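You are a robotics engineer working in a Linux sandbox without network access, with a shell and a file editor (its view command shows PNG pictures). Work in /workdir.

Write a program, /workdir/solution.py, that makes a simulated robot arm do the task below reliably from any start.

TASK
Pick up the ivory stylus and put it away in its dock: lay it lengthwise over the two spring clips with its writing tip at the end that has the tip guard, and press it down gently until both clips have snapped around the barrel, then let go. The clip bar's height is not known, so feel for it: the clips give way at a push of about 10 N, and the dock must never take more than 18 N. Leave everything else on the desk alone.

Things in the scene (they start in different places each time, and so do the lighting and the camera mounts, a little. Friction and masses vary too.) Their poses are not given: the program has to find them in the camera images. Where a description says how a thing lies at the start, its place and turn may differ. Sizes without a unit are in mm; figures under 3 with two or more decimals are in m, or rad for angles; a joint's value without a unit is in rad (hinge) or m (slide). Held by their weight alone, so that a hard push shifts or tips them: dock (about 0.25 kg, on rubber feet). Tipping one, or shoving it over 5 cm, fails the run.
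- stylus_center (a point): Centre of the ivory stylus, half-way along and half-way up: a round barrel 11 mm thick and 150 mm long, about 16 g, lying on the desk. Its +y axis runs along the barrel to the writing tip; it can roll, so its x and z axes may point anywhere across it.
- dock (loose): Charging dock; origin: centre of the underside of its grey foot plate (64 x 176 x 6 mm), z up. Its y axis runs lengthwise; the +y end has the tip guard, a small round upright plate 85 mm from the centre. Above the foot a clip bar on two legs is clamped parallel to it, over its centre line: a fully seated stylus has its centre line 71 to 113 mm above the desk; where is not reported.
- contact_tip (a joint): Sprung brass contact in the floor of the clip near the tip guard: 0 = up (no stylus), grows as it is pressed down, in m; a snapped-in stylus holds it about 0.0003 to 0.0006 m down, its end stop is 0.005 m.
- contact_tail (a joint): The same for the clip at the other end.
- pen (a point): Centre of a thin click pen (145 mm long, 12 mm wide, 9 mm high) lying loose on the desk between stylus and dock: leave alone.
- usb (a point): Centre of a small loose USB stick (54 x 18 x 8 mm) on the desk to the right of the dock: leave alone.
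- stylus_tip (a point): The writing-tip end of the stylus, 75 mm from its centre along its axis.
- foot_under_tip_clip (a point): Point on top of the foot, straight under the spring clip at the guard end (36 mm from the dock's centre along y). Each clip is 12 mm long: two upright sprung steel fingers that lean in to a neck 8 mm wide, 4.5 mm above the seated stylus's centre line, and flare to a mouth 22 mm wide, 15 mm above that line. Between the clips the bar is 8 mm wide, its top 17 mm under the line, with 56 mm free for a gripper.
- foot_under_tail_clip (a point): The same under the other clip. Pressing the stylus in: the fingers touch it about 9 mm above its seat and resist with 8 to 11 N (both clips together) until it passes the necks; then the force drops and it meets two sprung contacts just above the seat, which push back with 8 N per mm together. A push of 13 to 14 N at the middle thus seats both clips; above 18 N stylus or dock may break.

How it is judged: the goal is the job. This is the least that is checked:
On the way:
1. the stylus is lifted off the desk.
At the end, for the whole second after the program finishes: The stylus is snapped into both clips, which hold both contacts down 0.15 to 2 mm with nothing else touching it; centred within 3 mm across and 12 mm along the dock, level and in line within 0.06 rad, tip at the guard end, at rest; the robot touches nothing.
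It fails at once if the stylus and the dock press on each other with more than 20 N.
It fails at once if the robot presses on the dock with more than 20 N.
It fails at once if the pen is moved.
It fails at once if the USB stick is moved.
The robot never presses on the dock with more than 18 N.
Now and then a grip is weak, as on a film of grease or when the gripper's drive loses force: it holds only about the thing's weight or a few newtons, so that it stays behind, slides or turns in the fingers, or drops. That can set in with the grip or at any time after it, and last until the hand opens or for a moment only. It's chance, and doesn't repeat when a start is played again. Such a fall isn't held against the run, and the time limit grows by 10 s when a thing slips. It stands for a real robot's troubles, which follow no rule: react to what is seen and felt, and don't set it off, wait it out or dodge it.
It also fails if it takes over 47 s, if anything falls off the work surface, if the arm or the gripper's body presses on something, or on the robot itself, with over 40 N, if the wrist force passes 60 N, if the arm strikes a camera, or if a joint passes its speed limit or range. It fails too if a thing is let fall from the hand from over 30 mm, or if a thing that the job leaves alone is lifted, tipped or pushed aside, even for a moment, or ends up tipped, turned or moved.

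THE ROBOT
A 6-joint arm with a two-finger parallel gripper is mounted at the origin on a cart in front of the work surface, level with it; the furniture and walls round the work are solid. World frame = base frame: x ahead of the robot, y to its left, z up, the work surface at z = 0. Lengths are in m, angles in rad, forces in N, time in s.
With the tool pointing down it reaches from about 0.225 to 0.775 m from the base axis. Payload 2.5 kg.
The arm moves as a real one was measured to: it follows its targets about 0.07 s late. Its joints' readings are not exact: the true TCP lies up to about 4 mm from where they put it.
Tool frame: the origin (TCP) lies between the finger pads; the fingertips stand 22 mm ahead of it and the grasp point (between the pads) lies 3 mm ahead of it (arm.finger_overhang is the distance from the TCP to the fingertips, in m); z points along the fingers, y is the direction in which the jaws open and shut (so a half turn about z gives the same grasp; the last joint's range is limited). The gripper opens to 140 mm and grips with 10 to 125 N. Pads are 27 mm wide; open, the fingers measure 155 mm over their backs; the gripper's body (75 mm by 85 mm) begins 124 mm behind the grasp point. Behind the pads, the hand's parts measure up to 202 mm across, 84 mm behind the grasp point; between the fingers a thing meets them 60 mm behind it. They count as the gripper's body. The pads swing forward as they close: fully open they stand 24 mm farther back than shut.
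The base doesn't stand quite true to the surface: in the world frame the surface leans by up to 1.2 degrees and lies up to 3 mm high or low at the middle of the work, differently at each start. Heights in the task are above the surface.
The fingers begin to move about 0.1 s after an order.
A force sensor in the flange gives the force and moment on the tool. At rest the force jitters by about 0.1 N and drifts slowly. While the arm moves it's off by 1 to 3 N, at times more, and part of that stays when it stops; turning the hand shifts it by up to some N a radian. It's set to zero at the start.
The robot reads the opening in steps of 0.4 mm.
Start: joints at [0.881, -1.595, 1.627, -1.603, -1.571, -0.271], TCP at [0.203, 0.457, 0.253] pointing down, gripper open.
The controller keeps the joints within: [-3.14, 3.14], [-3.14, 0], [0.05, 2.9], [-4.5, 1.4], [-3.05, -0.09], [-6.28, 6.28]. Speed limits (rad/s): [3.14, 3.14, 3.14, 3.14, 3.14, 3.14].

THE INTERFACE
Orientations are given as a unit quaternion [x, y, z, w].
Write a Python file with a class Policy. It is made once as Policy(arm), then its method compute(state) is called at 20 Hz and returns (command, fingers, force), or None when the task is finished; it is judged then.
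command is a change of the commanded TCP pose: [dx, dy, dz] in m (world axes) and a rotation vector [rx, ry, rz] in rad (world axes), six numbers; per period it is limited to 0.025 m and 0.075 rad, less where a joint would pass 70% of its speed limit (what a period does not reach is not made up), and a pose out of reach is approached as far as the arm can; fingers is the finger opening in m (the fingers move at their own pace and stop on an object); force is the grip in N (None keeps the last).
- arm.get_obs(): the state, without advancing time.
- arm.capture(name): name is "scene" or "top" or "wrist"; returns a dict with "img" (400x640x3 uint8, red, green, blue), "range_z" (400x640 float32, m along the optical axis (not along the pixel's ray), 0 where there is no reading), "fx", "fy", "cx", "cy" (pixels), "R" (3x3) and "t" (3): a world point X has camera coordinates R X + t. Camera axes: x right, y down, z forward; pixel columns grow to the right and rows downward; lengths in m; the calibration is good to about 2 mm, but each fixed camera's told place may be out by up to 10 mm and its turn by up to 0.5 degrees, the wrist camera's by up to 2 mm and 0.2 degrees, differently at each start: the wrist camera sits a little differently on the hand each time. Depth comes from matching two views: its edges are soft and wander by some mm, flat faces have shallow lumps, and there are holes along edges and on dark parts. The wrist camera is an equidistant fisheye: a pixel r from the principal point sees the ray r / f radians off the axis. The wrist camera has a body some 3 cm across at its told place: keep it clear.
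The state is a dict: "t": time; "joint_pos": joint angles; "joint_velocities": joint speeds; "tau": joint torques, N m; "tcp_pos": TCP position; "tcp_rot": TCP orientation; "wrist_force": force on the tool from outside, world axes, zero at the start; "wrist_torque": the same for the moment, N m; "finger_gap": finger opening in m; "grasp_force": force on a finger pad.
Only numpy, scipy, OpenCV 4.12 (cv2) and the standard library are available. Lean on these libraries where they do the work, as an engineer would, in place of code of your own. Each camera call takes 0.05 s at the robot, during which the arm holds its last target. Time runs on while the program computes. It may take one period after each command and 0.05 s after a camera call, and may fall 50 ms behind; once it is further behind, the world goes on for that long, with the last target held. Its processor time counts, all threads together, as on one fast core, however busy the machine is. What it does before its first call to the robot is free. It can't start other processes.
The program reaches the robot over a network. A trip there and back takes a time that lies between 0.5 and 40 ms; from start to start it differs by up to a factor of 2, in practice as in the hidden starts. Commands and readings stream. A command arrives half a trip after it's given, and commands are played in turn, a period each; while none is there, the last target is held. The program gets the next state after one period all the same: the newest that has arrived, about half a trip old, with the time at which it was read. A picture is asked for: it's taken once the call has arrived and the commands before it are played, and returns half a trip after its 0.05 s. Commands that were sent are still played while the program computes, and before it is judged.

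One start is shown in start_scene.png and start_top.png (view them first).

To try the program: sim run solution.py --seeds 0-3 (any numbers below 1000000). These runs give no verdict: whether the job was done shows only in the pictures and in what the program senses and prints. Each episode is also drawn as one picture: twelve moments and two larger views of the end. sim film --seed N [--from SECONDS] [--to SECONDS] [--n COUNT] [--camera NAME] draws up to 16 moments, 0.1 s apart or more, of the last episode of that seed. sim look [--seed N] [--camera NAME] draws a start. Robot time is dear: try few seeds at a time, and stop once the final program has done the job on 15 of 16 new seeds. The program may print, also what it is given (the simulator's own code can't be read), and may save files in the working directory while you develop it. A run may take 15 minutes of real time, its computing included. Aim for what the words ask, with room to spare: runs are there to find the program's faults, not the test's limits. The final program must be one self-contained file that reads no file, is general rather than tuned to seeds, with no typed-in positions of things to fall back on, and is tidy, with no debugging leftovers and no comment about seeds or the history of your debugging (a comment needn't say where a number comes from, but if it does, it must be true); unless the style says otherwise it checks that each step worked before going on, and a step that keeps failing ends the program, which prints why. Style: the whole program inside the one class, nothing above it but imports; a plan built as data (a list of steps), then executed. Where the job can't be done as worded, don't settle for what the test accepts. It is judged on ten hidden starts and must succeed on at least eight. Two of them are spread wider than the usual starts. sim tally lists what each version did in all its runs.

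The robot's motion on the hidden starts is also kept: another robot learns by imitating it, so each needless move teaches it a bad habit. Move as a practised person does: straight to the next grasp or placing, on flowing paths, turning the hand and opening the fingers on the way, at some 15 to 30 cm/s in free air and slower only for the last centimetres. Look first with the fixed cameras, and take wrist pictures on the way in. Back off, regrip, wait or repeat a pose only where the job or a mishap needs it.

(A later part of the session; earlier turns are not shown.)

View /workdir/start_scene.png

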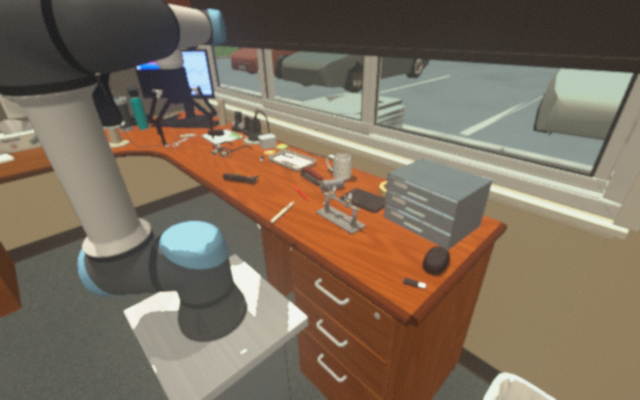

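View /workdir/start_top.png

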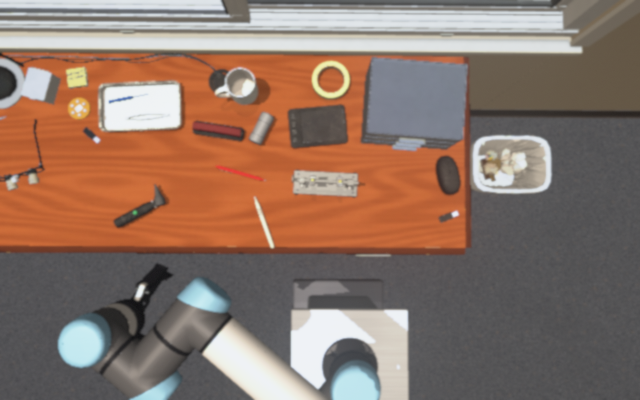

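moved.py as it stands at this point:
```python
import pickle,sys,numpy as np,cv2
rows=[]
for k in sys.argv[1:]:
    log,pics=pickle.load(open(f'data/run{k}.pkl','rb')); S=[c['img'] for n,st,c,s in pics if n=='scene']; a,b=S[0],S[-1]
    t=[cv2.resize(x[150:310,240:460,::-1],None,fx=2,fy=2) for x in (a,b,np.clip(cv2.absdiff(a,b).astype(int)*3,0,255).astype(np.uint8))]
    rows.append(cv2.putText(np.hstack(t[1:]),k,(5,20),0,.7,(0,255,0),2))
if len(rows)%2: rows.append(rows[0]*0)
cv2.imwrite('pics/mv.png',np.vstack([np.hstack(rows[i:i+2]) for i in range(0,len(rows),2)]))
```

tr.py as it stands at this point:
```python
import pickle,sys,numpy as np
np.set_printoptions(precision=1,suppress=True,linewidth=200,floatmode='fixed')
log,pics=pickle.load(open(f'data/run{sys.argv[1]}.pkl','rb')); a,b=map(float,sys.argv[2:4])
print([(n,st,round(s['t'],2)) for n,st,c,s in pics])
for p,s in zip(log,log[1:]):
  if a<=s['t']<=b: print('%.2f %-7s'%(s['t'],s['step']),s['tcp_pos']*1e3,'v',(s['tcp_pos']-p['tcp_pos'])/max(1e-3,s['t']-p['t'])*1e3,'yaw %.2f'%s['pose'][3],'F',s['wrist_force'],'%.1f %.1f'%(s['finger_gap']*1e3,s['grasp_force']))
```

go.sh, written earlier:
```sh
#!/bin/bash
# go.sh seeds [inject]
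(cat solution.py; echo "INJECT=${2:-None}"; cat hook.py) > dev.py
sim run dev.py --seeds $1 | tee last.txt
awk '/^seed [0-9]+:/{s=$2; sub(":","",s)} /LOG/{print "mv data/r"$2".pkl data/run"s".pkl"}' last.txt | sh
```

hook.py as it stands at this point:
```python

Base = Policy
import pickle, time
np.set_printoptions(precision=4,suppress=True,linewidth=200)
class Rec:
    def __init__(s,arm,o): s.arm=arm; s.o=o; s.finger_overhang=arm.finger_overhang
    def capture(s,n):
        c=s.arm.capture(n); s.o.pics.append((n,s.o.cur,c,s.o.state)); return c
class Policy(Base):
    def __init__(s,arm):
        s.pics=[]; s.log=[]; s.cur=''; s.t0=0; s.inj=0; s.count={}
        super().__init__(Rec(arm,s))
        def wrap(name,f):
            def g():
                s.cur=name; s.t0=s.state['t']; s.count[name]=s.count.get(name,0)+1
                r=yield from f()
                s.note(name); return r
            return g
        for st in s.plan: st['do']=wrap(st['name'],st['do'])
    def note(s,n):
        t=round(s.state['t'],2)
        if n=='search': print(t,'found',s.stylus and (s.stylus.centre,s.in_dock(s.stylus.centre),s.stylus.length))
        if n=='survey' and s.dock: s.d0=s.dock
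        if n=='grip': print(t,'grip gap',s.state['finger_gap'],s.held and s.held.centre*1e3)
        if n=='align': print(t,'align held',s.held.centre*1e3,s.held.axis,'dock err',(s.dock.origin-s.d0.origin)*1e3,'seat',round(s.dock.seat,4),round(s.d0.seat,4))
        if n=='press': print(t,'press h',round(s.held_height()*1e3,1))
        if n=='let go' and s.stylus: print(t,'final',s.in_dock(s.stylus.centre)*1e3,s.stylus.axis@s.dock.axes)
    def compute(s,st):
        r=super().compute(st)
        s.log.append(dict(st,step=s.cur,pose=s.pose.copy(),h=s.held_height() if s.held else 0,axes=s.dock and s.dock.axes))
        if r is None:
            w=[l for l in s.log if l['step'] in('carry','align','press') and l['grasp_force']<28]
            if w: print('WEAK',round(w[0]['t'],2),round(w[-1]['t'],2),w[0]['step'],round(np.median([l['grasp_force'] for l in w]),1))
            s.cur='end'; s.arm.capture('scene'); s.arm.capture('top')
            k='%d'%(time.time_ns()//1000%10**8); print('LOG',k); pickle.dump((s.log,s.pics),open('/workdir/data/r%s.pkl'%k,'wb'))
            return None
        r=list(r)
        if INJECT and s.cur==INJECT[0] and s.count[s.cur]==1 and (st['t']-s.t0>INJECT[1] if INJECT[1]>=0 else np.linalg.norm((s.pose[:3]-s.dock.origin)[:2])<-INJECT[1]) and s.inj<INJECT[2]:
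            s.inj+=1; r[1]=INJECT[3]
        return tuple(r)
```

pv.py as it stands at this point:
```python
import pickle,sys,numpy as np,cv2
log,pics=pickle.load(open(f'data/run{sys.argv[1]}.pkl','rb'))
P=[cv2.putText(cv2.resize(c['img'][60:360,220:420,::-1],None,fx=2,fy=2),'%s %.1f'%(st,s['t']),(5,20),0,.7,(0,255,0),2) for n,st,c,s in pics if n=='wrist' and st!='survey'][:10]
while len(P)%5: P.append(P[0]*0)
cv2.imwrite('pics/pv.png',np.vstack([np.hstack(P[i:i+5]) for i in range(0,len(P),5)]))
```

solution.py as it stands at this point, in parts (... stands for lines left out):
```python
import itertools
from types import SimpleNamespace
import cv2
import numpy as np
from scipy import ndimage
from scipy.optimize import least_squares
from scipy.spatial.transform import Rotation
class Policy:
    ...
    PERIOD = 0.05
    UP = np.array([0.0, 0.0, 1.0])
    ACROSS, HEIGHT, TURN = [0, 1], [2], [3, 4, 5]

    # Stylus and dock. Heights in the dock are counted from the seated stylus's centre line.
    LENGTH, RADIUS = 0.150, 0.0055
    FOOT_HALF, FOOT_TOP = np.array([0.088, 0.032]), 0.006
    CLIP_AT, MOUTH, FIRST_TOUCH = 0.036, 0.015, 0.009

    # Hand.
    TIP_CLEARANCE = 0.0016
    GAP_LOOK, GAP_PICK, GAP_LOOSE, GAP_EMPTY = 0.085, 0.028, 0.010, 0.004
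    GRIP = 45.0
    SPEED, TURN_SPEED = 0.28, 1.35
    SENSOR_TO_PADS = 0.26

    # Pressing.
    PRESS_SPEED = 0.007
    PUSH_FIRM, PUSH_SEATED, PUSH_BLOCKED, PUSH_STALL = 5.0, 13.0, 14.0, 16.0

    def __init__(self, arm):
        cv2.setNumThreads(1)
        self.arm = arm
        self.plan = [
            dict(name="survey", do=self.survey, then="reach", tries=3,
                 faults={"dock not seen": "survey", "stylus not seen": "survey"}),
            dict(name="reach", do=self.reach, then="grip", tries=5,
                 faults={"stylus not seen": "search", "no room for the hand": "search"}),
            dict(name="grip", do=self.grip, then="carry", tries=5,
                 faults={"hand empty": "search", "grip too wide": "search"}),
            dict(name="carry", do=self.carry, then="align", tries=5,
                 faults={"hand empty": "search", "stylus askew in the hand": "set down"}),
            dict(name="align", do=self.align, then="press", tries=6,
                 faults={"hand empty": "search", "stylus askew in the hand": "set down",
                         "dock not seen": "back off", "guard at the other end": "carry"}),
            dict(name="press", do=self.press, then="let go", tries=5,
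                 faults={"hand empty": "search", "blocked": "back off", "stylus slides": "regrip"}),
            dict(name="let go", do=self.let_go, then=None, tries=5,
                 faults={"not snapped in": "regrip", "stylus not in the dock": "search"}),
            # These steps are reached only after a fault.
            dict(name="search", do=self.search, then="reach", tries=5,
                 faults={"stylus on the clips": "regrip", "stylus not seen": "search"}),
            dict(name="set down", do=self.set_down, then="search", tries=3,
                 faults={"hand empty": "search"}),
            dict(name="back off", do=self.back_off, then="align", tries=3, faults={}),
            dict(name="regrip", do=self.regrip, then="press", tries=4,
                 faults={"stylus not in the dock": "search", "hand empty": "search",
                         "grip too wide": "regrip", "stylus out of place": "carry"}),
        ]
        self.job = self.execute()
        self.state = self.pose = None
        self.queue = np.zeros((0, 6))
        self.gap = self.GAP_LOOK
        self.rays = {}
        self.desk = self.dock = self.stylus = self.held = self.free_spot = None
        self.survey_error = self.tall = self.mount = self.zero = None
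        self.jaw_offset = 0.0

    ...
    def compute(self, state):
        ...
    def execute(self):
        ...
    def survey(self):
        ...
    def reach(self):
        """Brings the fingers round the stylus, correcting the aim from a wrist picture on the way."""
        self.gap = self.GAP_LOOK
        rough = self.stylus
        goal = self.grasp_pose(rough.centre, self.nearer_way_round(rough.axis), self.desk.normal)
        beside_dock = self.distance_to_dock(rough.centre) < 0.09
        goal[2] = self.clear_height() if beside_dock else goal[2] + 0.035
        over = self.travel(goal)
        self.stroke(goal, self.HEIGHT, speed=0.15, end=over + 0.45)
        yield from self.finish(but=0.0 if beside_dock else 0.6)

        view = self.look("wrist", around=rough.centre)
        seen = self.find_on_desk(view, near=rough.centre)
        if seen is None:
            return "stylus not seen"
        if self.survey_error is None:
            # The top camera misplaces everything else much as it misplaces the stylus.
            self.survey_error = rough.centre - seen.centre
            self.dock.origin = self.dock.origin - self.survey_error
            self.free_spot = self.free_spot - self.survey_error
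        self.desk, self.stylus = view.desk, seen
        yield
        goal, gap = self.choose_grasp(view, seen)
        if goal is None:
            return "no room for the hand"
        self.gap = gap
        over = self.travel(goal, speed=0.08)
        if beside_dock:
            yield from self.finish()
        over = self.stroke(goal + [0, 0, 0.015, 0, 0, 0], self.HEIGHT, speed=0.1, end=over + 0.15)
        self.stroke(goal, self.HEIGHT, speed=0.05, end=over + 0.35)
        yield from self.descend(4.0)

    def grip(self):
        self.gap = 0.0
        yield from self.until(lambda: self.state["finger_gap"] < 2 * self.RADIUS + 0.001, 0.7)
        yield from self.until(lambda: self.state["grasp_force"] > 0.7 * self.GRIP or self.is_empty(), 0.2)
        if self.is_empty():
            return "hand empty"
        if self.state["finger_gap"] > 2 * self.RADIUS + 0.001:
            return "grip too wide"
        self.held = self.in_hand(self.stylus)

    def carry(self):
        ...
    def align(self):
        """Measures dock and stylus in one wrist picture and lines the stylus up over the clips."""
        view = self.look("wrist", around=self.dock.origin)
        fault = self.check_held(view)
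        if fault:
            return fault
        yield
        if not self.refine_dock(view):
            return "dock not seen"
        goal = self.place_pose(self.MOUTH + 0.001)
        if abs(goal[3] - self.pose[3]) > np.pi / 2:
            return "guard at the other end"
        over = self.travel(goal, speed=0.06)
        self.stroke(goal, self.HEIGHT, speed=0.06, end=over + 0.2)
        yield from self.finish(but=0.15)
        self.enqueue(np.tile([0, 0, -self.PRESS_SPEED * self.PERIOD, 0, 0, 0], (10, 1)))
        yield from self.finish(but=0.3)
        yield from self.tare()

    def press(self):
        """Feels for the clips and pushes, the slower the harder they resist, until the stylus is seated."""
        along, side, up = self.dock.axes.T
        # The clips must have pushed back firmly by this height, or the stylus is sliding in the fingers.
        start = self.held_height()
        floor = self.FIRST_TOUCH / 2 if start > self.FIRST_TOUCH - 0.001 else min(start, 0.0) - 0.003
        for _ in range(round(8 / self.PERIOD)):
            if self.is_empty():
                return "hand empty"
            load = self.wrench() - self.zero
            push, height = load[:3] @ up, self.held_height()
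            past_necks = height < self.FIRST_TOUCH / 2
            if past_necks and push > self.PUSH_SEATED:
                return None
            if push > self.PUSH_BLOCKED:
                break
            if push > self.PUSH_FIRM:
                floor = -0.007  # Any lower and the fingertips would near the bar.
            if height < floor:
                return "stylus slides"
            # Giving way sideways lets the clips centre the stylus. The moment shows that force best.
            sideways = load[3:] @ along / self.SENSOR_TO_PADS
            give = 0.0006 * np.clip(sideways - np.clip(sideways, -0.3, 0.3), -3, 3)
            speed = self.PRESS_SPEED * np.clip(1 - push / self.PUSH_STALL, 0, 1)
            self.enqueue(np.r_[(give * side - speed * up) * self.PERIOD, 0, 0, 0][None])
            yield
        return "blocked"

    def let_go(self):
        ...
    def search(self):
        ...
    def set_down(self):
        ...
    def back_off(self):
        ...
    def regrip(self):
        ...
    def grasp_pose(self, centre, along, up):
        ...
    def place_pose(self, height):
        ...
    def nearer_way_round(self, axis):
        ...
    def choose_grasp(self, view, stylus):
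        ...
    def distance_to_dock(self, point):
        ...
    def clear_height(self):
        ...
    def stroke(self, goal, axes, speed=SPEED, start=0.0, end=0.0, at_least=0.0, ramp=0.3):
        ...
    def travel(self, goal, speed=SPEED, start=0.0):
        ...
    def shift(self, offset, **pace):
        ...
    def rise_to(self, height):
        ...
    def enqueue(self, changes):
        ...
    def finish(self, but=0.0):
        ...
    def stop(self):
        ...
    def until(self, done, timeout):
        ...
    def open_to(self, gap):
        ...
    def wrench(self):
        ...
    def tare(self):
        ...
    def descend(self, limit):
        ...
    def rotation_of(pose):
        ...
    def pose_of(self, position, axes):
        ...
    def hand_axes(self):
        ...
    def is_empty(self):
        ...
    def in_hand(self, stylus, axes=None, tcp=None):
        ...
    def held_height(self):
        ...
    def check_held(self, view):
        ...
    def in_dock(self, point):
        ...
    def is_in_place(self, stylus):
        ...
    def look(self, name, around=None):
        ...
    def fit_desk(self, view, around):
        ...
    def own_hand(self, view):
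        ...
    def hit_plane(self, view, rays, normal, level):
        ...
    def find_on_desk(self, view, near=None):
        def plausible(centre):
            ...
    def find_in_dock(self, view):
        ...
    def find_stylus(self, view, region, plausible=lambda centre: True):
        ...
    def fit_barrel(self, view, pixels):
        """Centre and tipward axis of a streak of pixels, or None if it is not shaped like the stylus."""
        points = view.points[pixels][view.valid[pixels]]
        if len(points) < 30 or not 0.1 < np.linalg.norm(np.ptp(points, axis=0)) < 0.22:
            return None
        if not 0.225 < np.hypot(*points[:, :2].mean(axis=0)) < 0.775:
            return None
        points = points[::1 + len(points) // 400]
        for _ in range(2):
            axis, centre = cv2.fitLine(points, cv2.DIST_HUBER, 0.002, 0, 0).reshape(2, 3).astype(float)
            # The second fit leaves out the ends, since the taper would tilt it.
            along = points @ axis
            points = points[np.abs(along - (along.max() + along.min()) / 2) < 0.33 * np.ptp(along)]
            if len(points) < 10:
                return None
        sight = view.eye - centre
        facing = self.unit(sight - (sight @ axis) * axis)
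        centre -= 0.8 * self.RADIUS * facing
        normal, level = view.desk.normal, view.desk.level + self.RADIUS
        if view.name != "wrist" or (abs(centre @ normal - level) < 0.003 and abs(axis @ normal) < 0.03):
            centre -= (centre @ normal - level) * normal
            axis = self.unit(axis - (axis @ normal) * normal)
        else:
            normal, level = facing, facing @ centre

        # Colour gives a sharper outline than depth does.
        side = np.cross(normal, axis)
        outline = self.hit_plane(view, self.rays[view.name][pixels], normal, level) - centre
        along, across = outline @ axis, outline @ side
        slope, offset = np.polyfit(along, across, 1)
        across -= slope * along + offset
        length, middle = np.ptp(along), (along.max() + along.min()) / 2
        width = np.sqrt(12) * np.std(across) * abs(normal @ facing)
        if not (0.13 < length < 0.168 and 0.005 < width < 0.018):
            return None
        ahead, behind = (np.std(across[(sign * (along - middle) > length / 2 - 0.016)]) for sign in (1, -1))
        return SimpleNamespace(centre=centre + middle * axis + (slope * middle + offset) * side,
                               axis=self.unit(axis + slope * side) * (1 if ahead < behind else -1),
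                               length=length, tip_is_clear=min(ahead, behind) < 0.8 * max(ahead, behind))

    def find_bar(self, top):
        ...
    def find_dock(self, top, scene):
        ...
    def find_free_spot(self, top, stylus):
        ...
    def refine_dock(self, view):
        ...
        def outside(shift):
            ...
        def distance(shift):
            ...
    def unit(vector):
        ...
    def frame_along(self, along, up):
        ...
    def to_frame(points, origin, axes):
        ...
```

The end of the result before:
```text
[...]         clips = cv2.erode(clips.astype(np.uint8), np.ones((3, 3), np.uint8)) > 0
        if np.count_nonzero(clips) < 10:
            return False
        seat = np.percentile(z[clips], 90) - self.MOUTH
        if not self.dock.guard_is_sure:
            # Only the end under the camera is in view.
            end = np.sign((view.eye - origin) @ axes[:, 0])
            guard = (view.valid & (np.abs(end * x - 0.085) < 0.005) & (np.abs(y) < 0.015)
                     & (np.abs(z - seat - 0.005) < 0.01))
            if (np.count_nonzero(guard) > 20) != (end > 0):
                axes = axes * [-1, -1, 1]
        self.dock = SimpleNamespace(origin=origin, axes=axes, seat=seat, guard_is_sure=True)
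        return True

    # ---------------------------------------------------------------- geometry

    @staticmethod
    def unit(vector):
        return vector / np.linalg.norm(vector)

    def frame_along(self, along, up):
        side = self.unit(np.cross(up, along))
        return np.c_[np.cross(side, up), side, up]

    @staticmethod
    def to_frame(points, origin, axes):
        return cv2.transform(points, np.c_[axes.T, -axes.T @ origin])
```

```bash
cd /workdir; python3 - <<'E'
s=open('solution.py').read()
def rep(a,b,n=1):
    global s
    assert s.count(a)==n,(a,s.count(a)); s=s.replace(a,b)
rep('''        self.gap = self.GAP_LOOK
        rough = self.stylus
        goal = self.grasp_pose(rough.centre, self.nearer_way_round(rough.axis), self.desk.normal)
''','''        rough = self.stylus
        goal = self.grasp_pose(rough.centre, self.nearer_way_round(rough.axis), self.desk.normal)
        self.gap = self.GAP_LOOK if self.pose[2] > goal[2] + 0.06 else self.GAP_PICK
''')
rep("length=length, ","")
rep("    TIP_CLEARANCE = 0.0016\n","    TIP_CLEARANCE = 0.0016  # between fingertips and desk when picking up\n")
rep("    SENSOR_TO_PADS = 0.26\n","    SENSOR_TO_PADS = 0.26  # lever of a sideways force about the wrist sensor\n")
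rep("    # Pressing.\n","    # Pressing. The speed falls in proportion to the push, and would be nil at PUSH_STALL.\n")
rep('''        self.desk = self.dock = self.stylus = self.held = self.free_spot = None
        self.survey_error = self.tall = self.mount = self.zero = None
        self.jaw_offset = 0.0
''','''        self.desk = self.dock = self.stylus = None
        self.held = None  # the stylus in the tool frame
        self.free_spot = None  # where the stylus can be set down
        self.tall = None  # plan-view points of things higher than any dock
        self.survey_error = None  # of the top camera, as the wrist camera has it
        self.mount = None  # turn and place of the wrist camera on the hand
        self.zero = None  # the wrist sensor's reading under no load
        self.jaw_offset = 0.0  # where the wrist camera sees the middle of the jaws
''')
rep('''        # The clips must have pushed back firmly by this height, or the stylus is sliding in the fingers.
        start = self.held_height()
''','''        start = self.held_height()
        # The dock must have pushed back firmly by this height, or the stylus is sliding in the fingers.
''')
rep('''        self.enqueue(np.tile(''','''        # The sensor is zeroed while the hand already creeps down as it will for the press.
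        self.enqueue(np.tile(''')
open('solution.py','w').write(s)
E
sed -i 's/,s.stylus.length))/))/' hook.py
./go.sh 20; ./go.sh 108; ./go.sh 128;./go.sh 103; ./go.sh 106; ./go.sh 111; python3 moved.py 20 108 128 103 106 111
```

View /workdir/pics/mv.png

```text
seed 20: ran (10.68 s)
  peaks (forces smoothed over 0.04 s; joint_speed as a share of its limit): {'wrist_N': 13.14, 'joint_speed': 0.6}
  printed:
    2.86 grip gap 0.007391 [-0.  -0.  18.1]
    5.63 align held [ 0.7917  0.8335 17.0976] [ 1.  0. -0.] dock err [-4.6952 -2.4168 -1.622 ] seat 0.0886 0.0888
    8.28 press h -0.5
    9.13 final [0.4134 0.0083 0.9604] [1.     0.0015 0.006 ]
    9.1 s: the stylus is seated in its dock.
    LOG 10535156
seed 20 drawn, picture: /workdir/pics/film_77_20.png
1 run
seed 108: ran (12.67 s)
  peaks (forces smoothed over 0.04 s; joint_speed as a share of its limit): {'wrist_N': 30.7, 'joint_speed': 0.59}
  printed:
    3.37 grip gap 0.0077800000000000005 [ 0.  -0.  18.1]
    7.5 align held [ 1.2326  0.4116 17.2262] [-1.  0. -0.] dock err [-3.672  11.4252 -0.8727] seat 0.0812 0.0815
    10.25 press h 0.5
    11.1 final [1.1487 0.3124 1.664 ] [ 1.     -0.0042  0.0047]
    11.1 s: the stylus is seated in its dock.
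    LOG 27102174
seed 108 drawn, picture: /workdir/pics/film_78_108.png
1 run
seed 128: ran (11.62 s)
  peaks (forces smoothed over 0.04 s; joint_speed as a share of its limit): {'wrist_N': 13.49, 'joint_speed': 0.6}
  printed:
    2.48 grip gap 0.007391 [-0.   0.  18.1]
    6.39 align held [ 0.7311  1.7318 16.4007] [-1. -0.  0.] dock err [-9.0113  2.5753  1.7761] seat 0.0755 0.073
    9.29 press h -0.7
    10.09 final [0.5871 0.2896 0.6371] [ 1.     -0.0006 -0.0044]
    10.1 s: the stylus is seated in its dock.
    LOG 44551902
seed 128 drawn, picture: /workdir/pics/film_79_128.png
1 run
seed 103: ran (10.77 s)
  peaks (forces smoothed over 0.04 s; joint_speed as a share of its limit): {'wrist_N': 13.48, 'joint_speed': 0.59}
  printed:
    2.7 grip gap 0.007391 [ 0.   0.  18.1]
    5.43 align held [-0.3887  1.4421 16.7504] [1. 0. 0.] dock err [-5.7392 -2.7973  1.7776] seat 0.1084 0.1085
    8.38 press h -1.1
    9.23 final [-0.7904 -0.094   0.3502] [1.     0.0035 0.0013]
    9.2 s: the stylus is seated in its dock.
    LOG 62703744
seed 103 drawn, picture: /workdir/pics/film_80_103.png
1 run
seed 106: ran (10.64 s)
  peaks (forces smoothed over 0.04 s; joint_speed as a share of its limit): {'wrist_N': 12.92, 'joint_speed': 0.47}
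  printed:
    2.82 grip gap 0.007391 [-0.   0.  18.1]
    5.73 align held [ 0.8412  0.7771 16.874 ] [1. 0. 0.] dock err [-4.9547 -2.793   0.7881] seat 0.1107 0.1111
    8.33 press h 1.0
    9.13 final [-0.0348  0.0276  2.3537] [ 1.      0.0001 -0.0018]
    9.1 s: the stylus is seated in its dock.
    LOG 83886932
seed 106 drawn, picture: /workdir/pics/film_81_106.png
1 run
seed 111: ran (14.95 s)
  peaks (forces smoothed over 0.04 s; joint_speed as a share of its limit): {'wrist_N': 13.59, 'joint_speed': 0.57}
  printed:
    2.96 grip gap 0.007391 [ 0.   0.  18.1]
    3.3 s, carry: hand empty
    4.39 found (array([0.39  , 0.2604, 0.0051]), array([ 0.2342,  0.0193, -0.0968]))
    6.03 grip gap 0.007391 [ 0.  -0.  18.1]
    9.81 align held [ 0.5778  0.9306 17.0261] [-1.  0. -0.] dock err [-5.0942  4.7824 -0.4005] seat 0.1032 0.1026
    12.56 press h -0.0
    13.41 final [2.08   0.1146 1.3978] [ 1.      0.0005 -0.0039]
    13.4 s: the stylus is seated in its dock.
    WEAK 3.11 3.26 carry 2.8
    LOG 17873509
seed 111 drawn, picture: /workdir/pics/film_82_111.png
1 run
```

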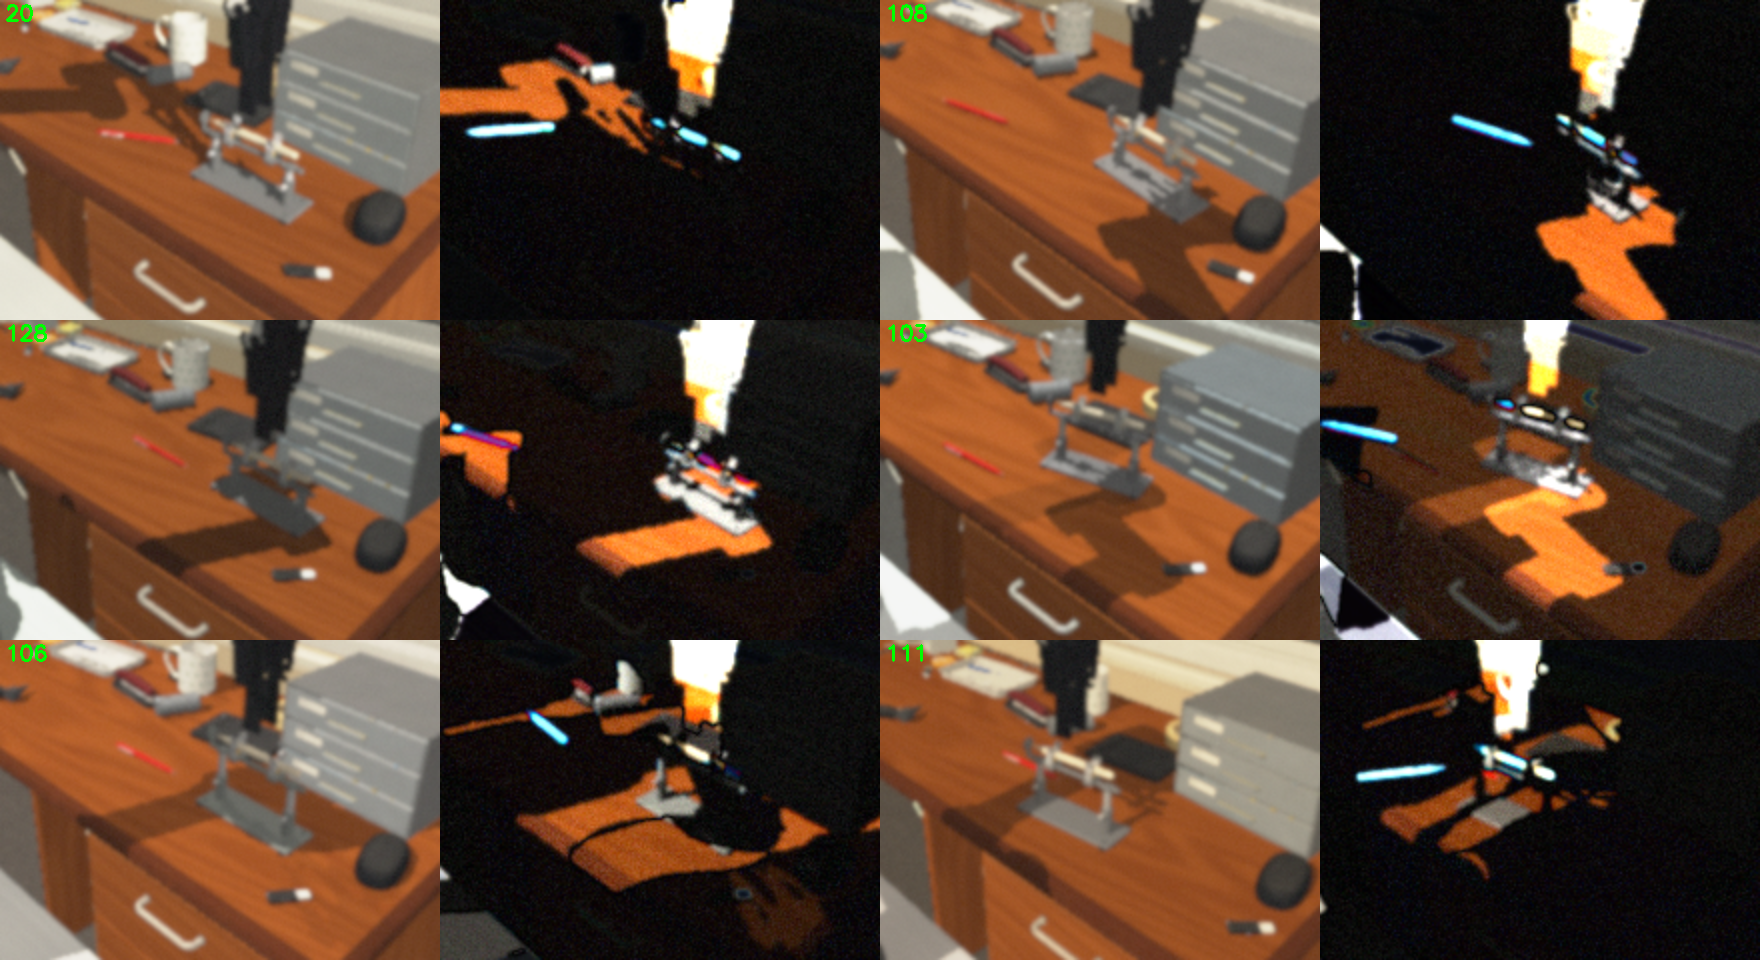

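```bash
cd /workdir; python3 tr.py 108 2.8 3.6; python3 - <<'E'
import pickle,glob,numpy as np
for f in sorted(glob.glob('/workdir/data/run*.pkl')):
    log,_=pickle.load(open(f,'rb')); i=[j for j,l in enumerate(log) if l['step']=='carry']
    if not i: continue
    i=i[0]; F=np.array([l['wrist_force'][2] for l in log[i-10:i+3]]); print(f[17:-4],round(F.max()-np.median(F[:4]),1),end=' | ')
E
```

```text
[('top', 'survey', 0.0), ('scene', 'survey', 0.0), ('wrist', 'survey', 0.0), ('wrist', 'reach', 2.08), ('wrist', 'align', 6.32), ('wrist', 'let go', 11.1), ('scene', 'end', 11.1), ('top', 'end', 11.1)]
2.82 reach   [477.2  83.6  32.7] v [  0.9   0.1 -75.6] yaw 1.83 F [-0.3 -0.4  0.1] 28.0 0.0
2.87 reach   [477.3  83.6  29.9] v [  2.6  -0.1 -55.5] yaw 1.83 F [-0.7  0.1  0.3] 28.0 0.0
2.92 reach   [477.4  83.6  27.5] v [  2.3  -0.4 -48.0] yaw 1.83 F [-1.0 -0.3  0.6] 28.0 0.0
2.97 reach   [477.5  83.6  25.3] v [  1.0  -0.0 -43.3] yaw 1.83 F [-0.9  0.1  0.1] 28.0 0.0
3.02 reach   [477.5  83.6  23.6] v [ -0.4   0.2 -35.2] yaw 1.83 F [-0.3 -0.6 -0.1] 28.0 0.0
3.07 grip    [477.4  83.6  22.4] v [ -1.4   0.2 -24.0] yaw 1.83 F [-0.2 -0.3 -0.3] 28.0 0.0
3.12 grip    [477.5  83.6  22.1] v [ 2.3 -0.2 -5.7] yaw 1.83 F [-7.6  0.6 16.6] 28.0 8.5
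3.17 grip    [477.5  83.6  22.1] v [-0.2 -0.1  0.1] yaw 1.83 F [-7.1 -0.0 14.3] 28.0 7.2
3.22 grip    [477.5  83.5  22.2] v [-0.2 -0.4  1.1] yaw 1.83 F [-24.7  -3.8  37.0] 26.1 20.7
3.27 grip    [477.6  83.4  22.5] v [ 2.0 -3.1  5.7] yaw 1.83 F [-21.5  -5.2  17.8] 14.4 9.3
3.32 grip    [477.6  83.4  22.6] v [0.5 0.1 3.2] yaw 1.83 F [-13.0  -1.0  25.0] 7.8 47.7
3.37 carry   [477.6  83.4  22.6] v [ 0.3  0.2 -0.0] yaw 1.83 F [-13.0  -1.3  25.4] 7.8 49.0
3.42 carry   [477.6  83.4  22.6] v [-0.2 -0.0 -0.2] yaw 1.83 F [-12.8  -1.4  24.8] 7.8 48.9
3.47 carry   [477.6  83.4  22.7] v [-1.5  0.0  1.9] yaw 1.83 F [-8.2 -1.5 13.9] 7.8 44.6
3.52 carry   [477.4  83.5  23.3] v [-2.4  2.3 12.9] yaw 1.83 F [-0.3  0.3 -1.4] 7.8 43.8
3.57 carry   [477.2  83.6  26.1] v [-4.7  1.3 54.8] yaw 1.83 F [-0.9 -0.2 -2.0] 7.8 43.8
0 1.8 | 1 2.2 | 10 1.9 | 103 2.7 | 106 4.0 | 108 36.8 | 11 6.7 | 111 3.3 | 12 2.4 | 128 4.4 | 13 7.2 | 14 4.8 | 15 1.3 | 16 1.4 | 17 2.8 | 18 2.7 | 19 1.8 | 2 3.7 | 20 2.9 | 21 5.4 | 22 3.0 | 23 2.6 | 24 2.3 | 25 5.0 | 26 4.1 | 27 1.9 | 28 2.1 | 29 2.6 | 3 2.0 | 4 9.9 | 5 16.5 | 6 5.2 | 7 3.1 | 8 4.1 | 9 5.8 |
```

```bash
cd /workdir; python3 - <<'E'
s=open('solution.py').read()
def rep(a,b,n=1):
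    global s
    assert s.count(a)==n,(a,s.count(a)); s=s.replace(a,b)
rep("TIP_CLEARANCE = 0.0016","TIP_CLEARANCE = 0.002")
rep('''        self.gap = 0.0
        yield from self.until(lambda: self.state["finger_gap"] < 2 * self.RADIUS + 0.001, 0.7)
        yield from self.until(lambda: self.state["grasp_force"] > 0.7 * self.GRIP or self.is_empty(), 0.2)
        if self.is_empty():
            return "hand empty"
        if self.state["finger_gap"] > 2 * self.RADIUS + 0.001:
            return "grip too wide"
''','''        """Closes the fingers, easing upward if their tips press on the desk as they swing forward."""
        self.gap = 0.0
        widest = 2 * self.RADIUS + 0.001
        unloaded = self.state["wrist_force"][2]
        for _ in range(round(0.7 / self.PERIOD)):
            yield
            if self.state["wrist_force"][2] - unloaded > 7.0:
                self.enqueue(np.array([[0, 0, 0.0005, 0, 0, 0]]))
            if self.state["finger_gap"] < widest:
                break
        yield from self.until(lambda: self.state["grasp_force"] > 0.7 * self.GRIP or self.is_empty(), 0.2)
        if self.is_empty():
            return "hand empty"
        if self.state["finger_gap"] > widest:
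            return "grip too wide"
''')
open('solution.py','w').write(s)
E
./go.sh 108; awk 'length>120' solution.py; sim run solution.py --seeds 1000-1007; sim run solution.py --seeds 1008-1015
```

```text
seed 108: ran (12.67 s)
  peaks (forces smoothed over 0.04 s; joint_speed as a share of its limit): {'wrist_N': 13.67, 'joint_speed': 0.59}
  printed:
    3.37 grip gap 0.0077800000000000005 [-0.0044 -0.0071 18.9999]
    7.5 align held [ 1.9778  0.4071 17.261 ] [-1.  0. -0.] dock err [-3.6863 11.5138 -0.861 ] seat 0.0813 0.0815
    10.25 press h 0.5
    11.1 final [1.6784 0.3097 1.6171] [ 1.     -0.0045  0.0026]
    11.1 s: the stylus is seated in its dock.
    LOG 66162841
seed 108 drawn, picture: /workdir/pics/film_83_108.png
1 run
seed 1000: ran (13.42 s)
  peaks (forces smoothed over 0.04 s; joint_speed as a share of its limit): {'wrist_N': 12.44, 'joint_speed': 0.32}
  printed:
    7.5 s, press: stylus slides
    12.0 s: the stylus is seated in its dock.
seed 1001: ran (12.81 s)
  peaks (forces smoothed over 0.04 s; joint_speed as a share of its limit): {'wrist_N': 12.71, 'joint_speed': 0.57}
  printed:
    7.0 s, press: stylus slides
    11.4 s: the stylus is seated in its dock.
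seed 1002: ran (10.37 s)
  peaks (forces smoothed over 0.04 s; joint_speed as a share of its limit): {'wrist_N': 13.15, 'joint_speed': 0.54}
  printed:
    9.0 s: the stylus is seated in its dock.
seed 1003: ran (11.11 s)
  peaks (forces smoothed over 0.04 s; joint_speed as a share of its limit): {'wrist_N': 13.67, 'joint_speed': 0.6}
  printed:
    9.7 s: the stylus is seated in its dock.
seed 1004: ran (11.64 s)
  peaks (forces smoothed over 0.04 s; joint_speed as a share of its limit): {'wrist_N': 12.36, 'joint_speed': 0.35}
  printed:
    10.2 s: the stylus is seated in its dock.
seed 1005: ran (13.41 s)
  peaks (forces smoothed over 0.04 s; joint_speed as a share of its limit): {'wrist_N': 12.36, 'joint_speed': 0.29}
  printed:
    7.6 s, press: stylus slides
    12.0 s: the stylus is seated in its dock.
seed 1006: ran (12.17 s)
  peaks (forces smoothed over 0.04 s; joint_speed as a share of its limit): {'wrist_N': 12.8, 'joint_speed': 0.56}
  printed:
    10.8 s: the stylus is seated in its dock.
seed 1007: ran (10.92 s)
  peaks (forces smoothed over 0.04 s; joint_speed as a share of its limit): {'wrist_N': 13.26, 'joint_speed': 0.57}
  printed:
    9.5 s: the stylus is seated in its dock.
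seed 1000 drawn, picture: /workdir/pics/film_91_1000.png
seed 1001 drawn, picture: /workdir/pics/film_91_1001.png
seed 1002 drawn, picture: /workdir/pics/film_91_1002.png
seed 1003 drawn, picture: /workdir/pics/film_91_1003.png
seed 1004 drawn, picture: /workdir/pics/film_91_1004.png
seed 1005 drawn, picture: /workdir/pics/film_91_1005.png
seed 1006 drawn, picture: /workdir/pics/film_91_1006.png
seed 1007 drawn, picture: /workdir/pics/film_91_1007.png
8 run
seed 1008: ran (11.45 s)
  peaks (forces smoothed over 0.04 s; joint_speed as a share of its limit): {'wrist_N': 13.26, 'joint_speed': 0.56}
  printed:
    10.1 s: the stylus is seated in its dock.
seed 1009: ran (10.97 s)
  peaks (forces smoothed over 0.04 s; joint_speed as a share of its limit): {'wrist_N': 12.93, 'joint_speed': 0.55}
  printed:
    9.6 s: the stylus is seated in its dock.
seed 1010: ran (12.1 s)
  peaks (forces smoothed over 0.04 s; joint_speed as a share of its limit): {'wrist_N': 13.51, 'joint_speed': 0.62}
  printed:
    10.7 s: the stylus is seated in its dock.
seed 1011: ran (11.0 s)
  peaks (forces smoothed over 0.04 s; joint_speed as a share of its limit): {'wrist_N': 13.06, 'joint_speed': 0.3}
  printed:
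    9.6 s: the stylus is seated in its dock.
seed 1012: ran (11.82 s)
  peaks (forces smoothed over 0.04 s; joint_speed as a share of its limit): {'wrist_N': 13.67, 'joint_speed': 0.36}
  printed:
    10.4 s: the stylus is seated in its dock.
seed 1013: ran (10.89 s)
  peaks (forces smoothed over 0.04 s; joint_speed as a share of its limit): {'wrist_N': 13.34, 'joint_speed': 0.31}
  printed:
    9.5 s: the stylus is seated in its dock.
seed 1014: ran (13.16 s)
  peaks (forces smoothed over 0.04 s; joint_speed as a share of its limit): {'wrist_N': 13.22, 'joint_speed': 0.55}
  printed:
    7.3 s, press: stylus slides
    11.8 s: the stylus is seated in its dock.
seed 1015: ran (11.48 s)
  peaks (forces smoothed over 0.04 s; joint_speed as a share of its limit): {'wrist_N': 13.93, 'joint_speed': 0.58}
  printed:
    10.1 s: the stylus is seated in its dock.
seed 1008 drawn, picture: /workdir/pics/film_99_1008.png
seed 1009 drawn, picture: /workdir/pics/film_99_1009.png
seed 1010 drawn, picture: /workdir/pics/film_99_1010.png
seed 1011 drawn, picture: /workdir/pics/film_99_1011.png
seed 1012 drawn, picture: /workdir/pics/film_99_1012.png
seed 1013 drawn, picture: /workdir/pics/film_99_1013.png
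seed 1014 drawn, picture: /workdir/pics/film_99_1014.png
seed 1015 drawn, picture: /workdir/pics/film_99_1015.png
8 run
```

```bash
cd /workdir; python3 - <<'E'
import cv2,glob,numpy as np
T=[]
for k in range(1000,1016):
    im=cv2.imread(glob.glob(f'pics/film_*_{k}.png')[0])
    a=cv2.resize(im[820:990,255:345],None,fx=2.4,fy=2.4,interpolation=cv2.INTER_CUBIC)
    b=np.vstack([cv2.resize(im[y+90:y+180,x+105:x+235],(280,204),interpolation=cv2.INTER_CUBIC) for x,y in((0,0),(900,450))])
    T.append(cv2.putText(np.hstack([a,b]),str(k),(5,20),0,.7,(0,255,0),2))
cv2.imwrite('pics/pv.png',np.vstack([np.hstack(T[i:i+4]) for i in range(0,16,4)]))
E
sim tally solution.py; python3 -m pyflakes solution.py 2>&1 | head -3; grep -n "print\|seed" solution.py; sed -n '/def set_down/,/def look/p' solution.py | head -130
```

View /workdir/pics/pv.png

```text
versions 1-4: 20 runs
version 5, dev.py: 1 runs, on seeds 8; peak wrist force 13 N, highest fall 4 mm, largest shift of a thing to be left alone 0 mm
version 6, dev.py: 2 runs, on seeds 9-10; peak wrist force 13 N, highest fall 120 mm, largest shift of a thing to be left alone 0 mm
version 7, dev.py: 2 runs, on seeds 11-12; peak wrist force 15 N, highest fall 15 mm, largest shift of a thing to be left alone 0 mm
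version 8, dev.py: 3 runs, on seeds 13-15; peak wrist force 28 N, highest fall 108 mm, largest shift of a thing to be left alone 0 mm
version 9, dev.py: 3 runs, on seeds 16-18; peak wrist force 86 N, highest fall 579 mm, largest shift of a thing to be left alone 3 mm
version 10, dev.py: 4 runs, on seeds 16-19; peak wrist force 15 N, highest fall 56 mm, largest shift of a thing to be left alone 122 mm
version 11, dev.py: 1 runs, on seeds 14; peak wrist force 13 N, highest fall 108 mm, largest shift of a thing to be left alone 0 mm
version 12, dev.py: 10 runs, on seeds 20-29; peak wrist force 14 N, highest fall 0 mm, largest shift of a thing to be left alone 0 mm
version 13, probe2.py: 30 runs, on seeds 100-129; peak wrist force 0 N, highest fall 0 mm, largest shift of a thing to be left alone 0 mm
version 14, dev.py: 6 runs, on seeds 20,103,106,108,111,128; peak wrist force 31 N, highest fall 2 mm, largest shift of a thing to be left alone 0 mm
version 15, dev.py: 1 runs, on seeds 108; peak wrist force 14 N, highest fall 0 mm, largest shift of a thing to be left alone 0 mm
version 16, solution.py as it stands: 16 runs, on seeds 1000-1015; peak wrist force 14 N, highest fall 0 mm, largest shift of a thing to be left alone 0 mm
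105:                print(f"Giving up: '{name}' was tried {tried[name]} times; last fault: {fault}.")
112:                print(f"{self.state['t']:.1f} s, {name}: {fault}")
114:        print(f"{self.state['t']:.1f} s: the stylus is seated in its dock.")
    def set_down(self):
        """Lays the stylus on a free spot; in a loose grip it turns level as it meets the desk."""
        yield from self.stop()
        offset, _, depth = self.held.centre
        hang = abs(self.held.axis[2]) * (self.LENGTH / 2 + abs(offset))
        yield from self.until(self.is_empty, 0.3)
        if self.is_empty():
            return "hand empty"
        self.rise_to(self.clear_height() + hang)
        yield from self.finish(but=0.2)
        along = np.array([np.cos(self.pose[3]), np.sin(self.pose[3]), 0.0])
        along = self.frame_along(along, self.desk.normal)[:, 0]
        goal = self.grasp_pose(self.free_spot - offset * along, along, self.desk.normal)
        goal[2] = max(goal[2], self.free_spot[2] + depth) + 0.002
        over = self.travel(goal)
        self.stroke(goal + [0, 0, hang + 0.01, 0, 0, 0], self.HEIGHT, speed=0.15, end=over + 0.6)
        yield from self.finish(but=0.2)
        self.gap = self.GAP_LOOSE
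        self.stroke(goal, self.HEIGHT, speed=0.03)
        yield from self.descend(10.0)

    def back_off(self):
        self.stroke(self.place_pose(self.MOUTH + 0.025), self.HEIGHT, speed=0.1)
        yield from self.finish()

    def regrip(self):
        """Takes a fresh grip on a stylus that lies on the clips."""
        yield from self.open_to(self.GAP_PICK)
        self.stylus = self.find_in_dock(self.look("wrist"))
        if self.stylus is None:
            return "stylus not in the dock"
        along, _, up = self.dock.axes.T
        in_place = self.is_in_place(self.stylus)
        if in_place:
            self.stylus.axis = along
        # The fingers have to stay between the clips, and can hold the barrel deeper here than on the desk.
        shifted = self.in_dock(self.stylus.centre)[0]
        spot = self.stylus.centre - (shifted - np.clip(shifted, -0.008, 0.008)) * along - 0.001 * up
        goal = self.grasp_pose(spot, self.nearer_way_round(self.stylus.axis), up)
        over = self.travel(goal, speed=0.1)
        self.stroke(goal, self.HEIGHT, speed=0.1, end=over + (0.3 if self.pose[2] > goal[2] else 0.0))
        yield from self.descend(4.0)
        yield from self.tare()
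        fault = yield from self.grip()
        return fault or (None if in_place else "stylus out of place")

    # ---------------------------------------------------------------- choosing poses

    def grasp_pose(self, centre, along, up):
        """The pose that has the stylus between the pads, the fingertips just short of its underside."""
        up = self.unit(up - (up @ along) * along)
        reach = self.arm.finger_overhang - self.RADIUS + self.TIP_CLEARANCE
        jaws = np.cross(along, up)
        return self.pose_of(centre + reach * up - self.jaw_offset * jaws, np.c_[along, jaws, -up])

    def place_pose(self, height):
        """The pose that holds the stylus, tip to the guard, at a height over its seat."""
        along, _, up = self.dock.axes.T
        side = np.cross(along, up) * np.sign(self.held.axis[0])
        in_world = np.c_[along, side, np.cross(along, side)]
        in_hand = np.c_[self.held.axis, [0, 1, 0], np.cross(self.held.axis, [0, 1, 0])]
        axes = in_world @ in_hand.T
        centre = self.dock.origin + (self.dock.seat + height) * up
        return self.pose_of(centre - axes @ self.held.centre, axes)

    def nearer_way_round(self, axis):
        return axis if axis[:2] @ [np.cos(self.pose[3]), np.sin(self.pose[3])] > 0 else -axis

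    def choose_grasp(self, view, stylus):
        """The most central, upright grasp for which the hand is clear of all else in the picture."""
        along = self.nearer_way_round(stylus.axis)
        points = view.points[view.valid & (view.height > 0.004) & ~self.own_hand(view)]
        # The hand hides part of the dock, so its outline is added.
        x, y, z = np.mgrid[-0.088:0.088:45j, -0.012:0.012:3j, 0.01:self.dock.seat + self.MOUTH:20j]
        solid = (z < self.dock.seat - 0.01) | (np.abs(np.abs(x) - self.CLIP_AT) < 0.008) | (x > 0.08)
        points = np.vstack([points, self.dock.origin + np.c_[x[solid], y[solid], z[solid]] @ self.dock.axes.T])
        points = points[np.abs(points - stylus.centre)[:, :2].max(axis=1) < 0.12] - stylus.centre
        points = points[(np.linalg.norm(np.cross(points, along), axis=1) > self.RADIUS + 0.0035)
                        & (points @ self.desk.normal > -0.003)]
        for offset, lean, gap in itertools.product((0, 0.01, -0.01, 0.03, -0.03, 0.045, -0.045, 0.06, -0.06),
                                                   (0, 0.2, -0.2), (self.GAP_PICK, 0.02)):
            up = Rotation.from_rotvec(lean * along).apply(self.desk.normal)
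            x, y, z = ((points - offset * along) @ np.c_[along, np.cross(up, along), up]).T
            half_x = np.interp(z, [0.01, 0.02, 0.13, 0.14], [0.024, 0.022, 0.022, 0.045])
            half_y = np.interp(z, [0.0, 0.05, 0.075, 0.165], [0.010, 0.014, 0.034, 0.058]) + gap / 2
            if np.count_nonzero((np.abs(x) < half_x) & (np.abs(y) < half_y)) < 8:
                centre = stylus.centre + offset * along + 0.012 * abs(lean) * self.UP
                return self.grasp_pose(centre, along, up), gap
        return None, None

    def distance_to_dock(self, point):
        along, across, _ = np.abs(self.in_dock(point))
        return np.hypot(max(0.0, along - self.FOOT_HALF[0]), across)

    def clear_height(self):
        """A TCP height at which the fingers pass over the dock."""
        return self.dock.origin[2] + self.dock.seat + self.MOUTH + self.arm.finger_overhang + 0.02

    # ---------------------------------------------------------------- moving

    def stroke(self, goal, axes, speed=SPEED, start=0.0, end=0.0, at_least=0.0, ramp=0.3):
        """Queues a smooth stroke that takes these axes to the goal. It begins `start` seconds from
        now, or later so as to finish at `end`; returns the time at which it finishes."""
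        change = np.zeros(6)
        change[axes] = (goal - self.pose - self.queue.sum(axis=0))[axes]
        cruise = max(np.linalg.norm(change[:3]) / speed, np.linalg.norm(change[3:]) / self.TURN_SPEED,
                     at_least - ramp)
        shares = np.convolve(np.ones(int(cruise / self.PERIOD) + 1),
                             np.hanning(round(ramp / self.PERIOD) + 2)[1:-1])
        wait = max(round(start / self.PERIOD), round(end / self.PERIOD) - len(shares))
        self.enqueue(np.outer(np.r_[np.zeros(wait), shares / shares.sum()], change))
        return (wait + len(shares)) * self.PERIOD

    def travel(self, goal, speed=SPEED, start=0.0):
        """Moves across and turns together; a long turn is over a little before the hand arrives."""
        turning = self.stroke(goal, self.TURN, start=start) - start
        return self.stroke(goal, self.ACROSS, speed, start, at_least=1.12 * turning)

    def shift(self, offset, **pace):
        goal = self.pose + self.queue.sum(axis=0) + np.r_[offset, 0, 0, 0]
        self.stroke(goal, self.ACROSS + self.HEIGHT, **pace)

    def rise_to(self, height):
        if self.pose[2] < height:
            self.shift((height - self.pose[2]) * self.UP)

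    def enqueue(self, changes):
        self.queue = np.pad(self.queue, ((0, max(0, len(changes) - len(self.queue))), (0, 0)))
        self.queue[:len(changes)] += changes
```

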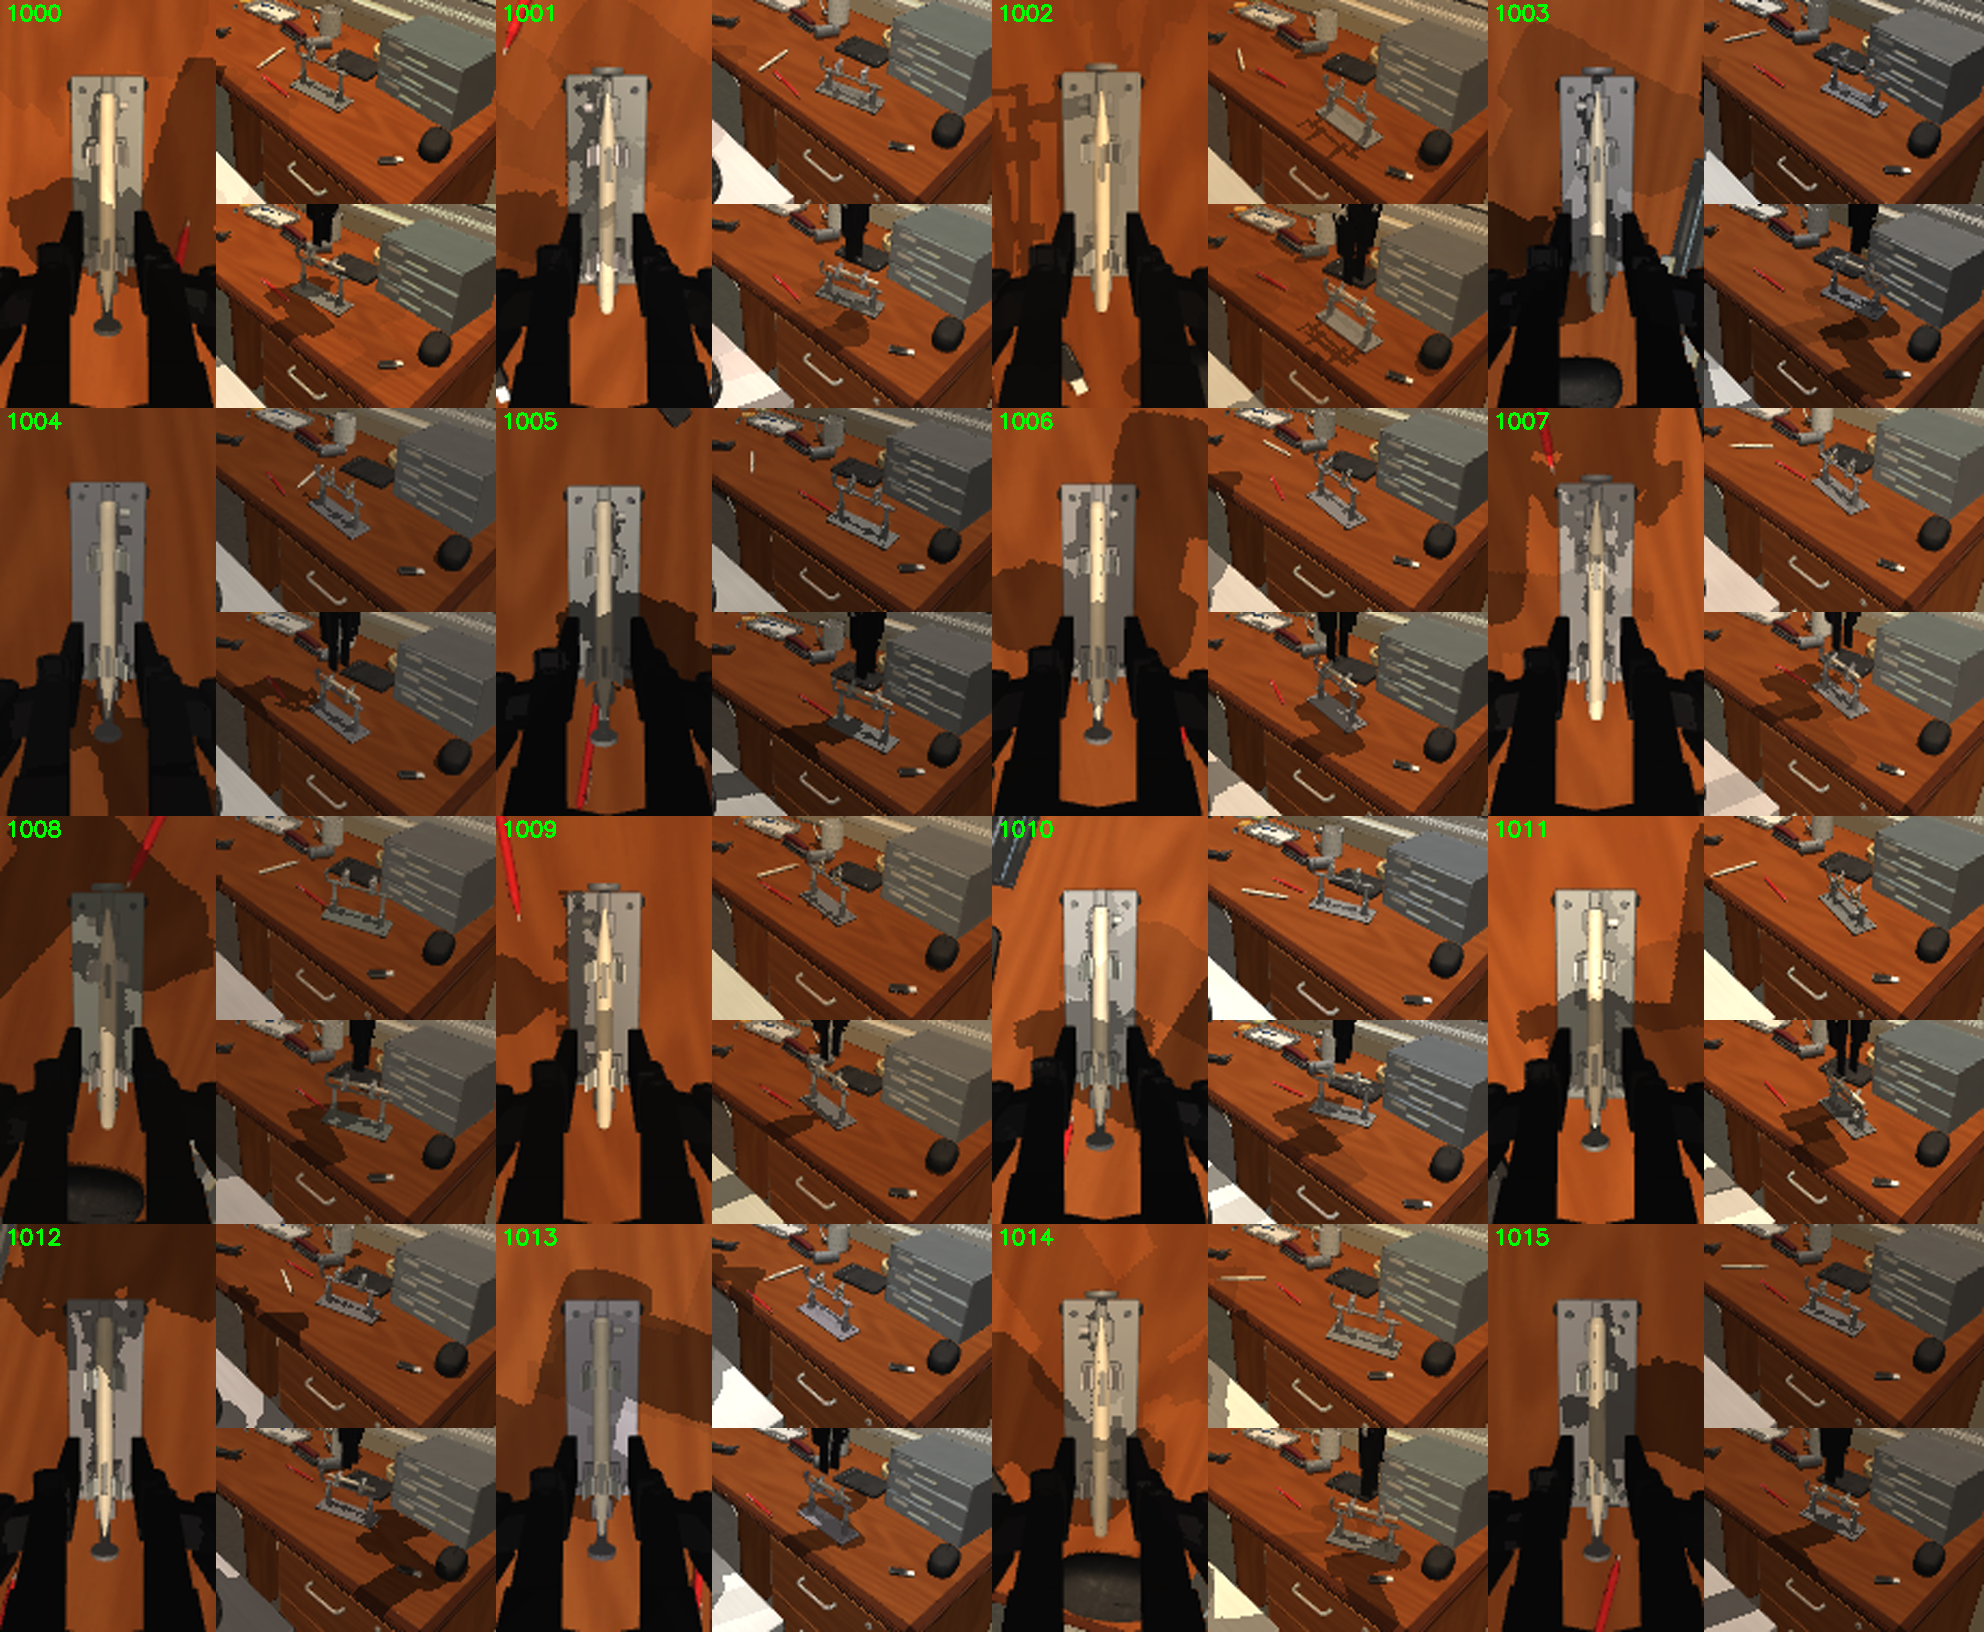

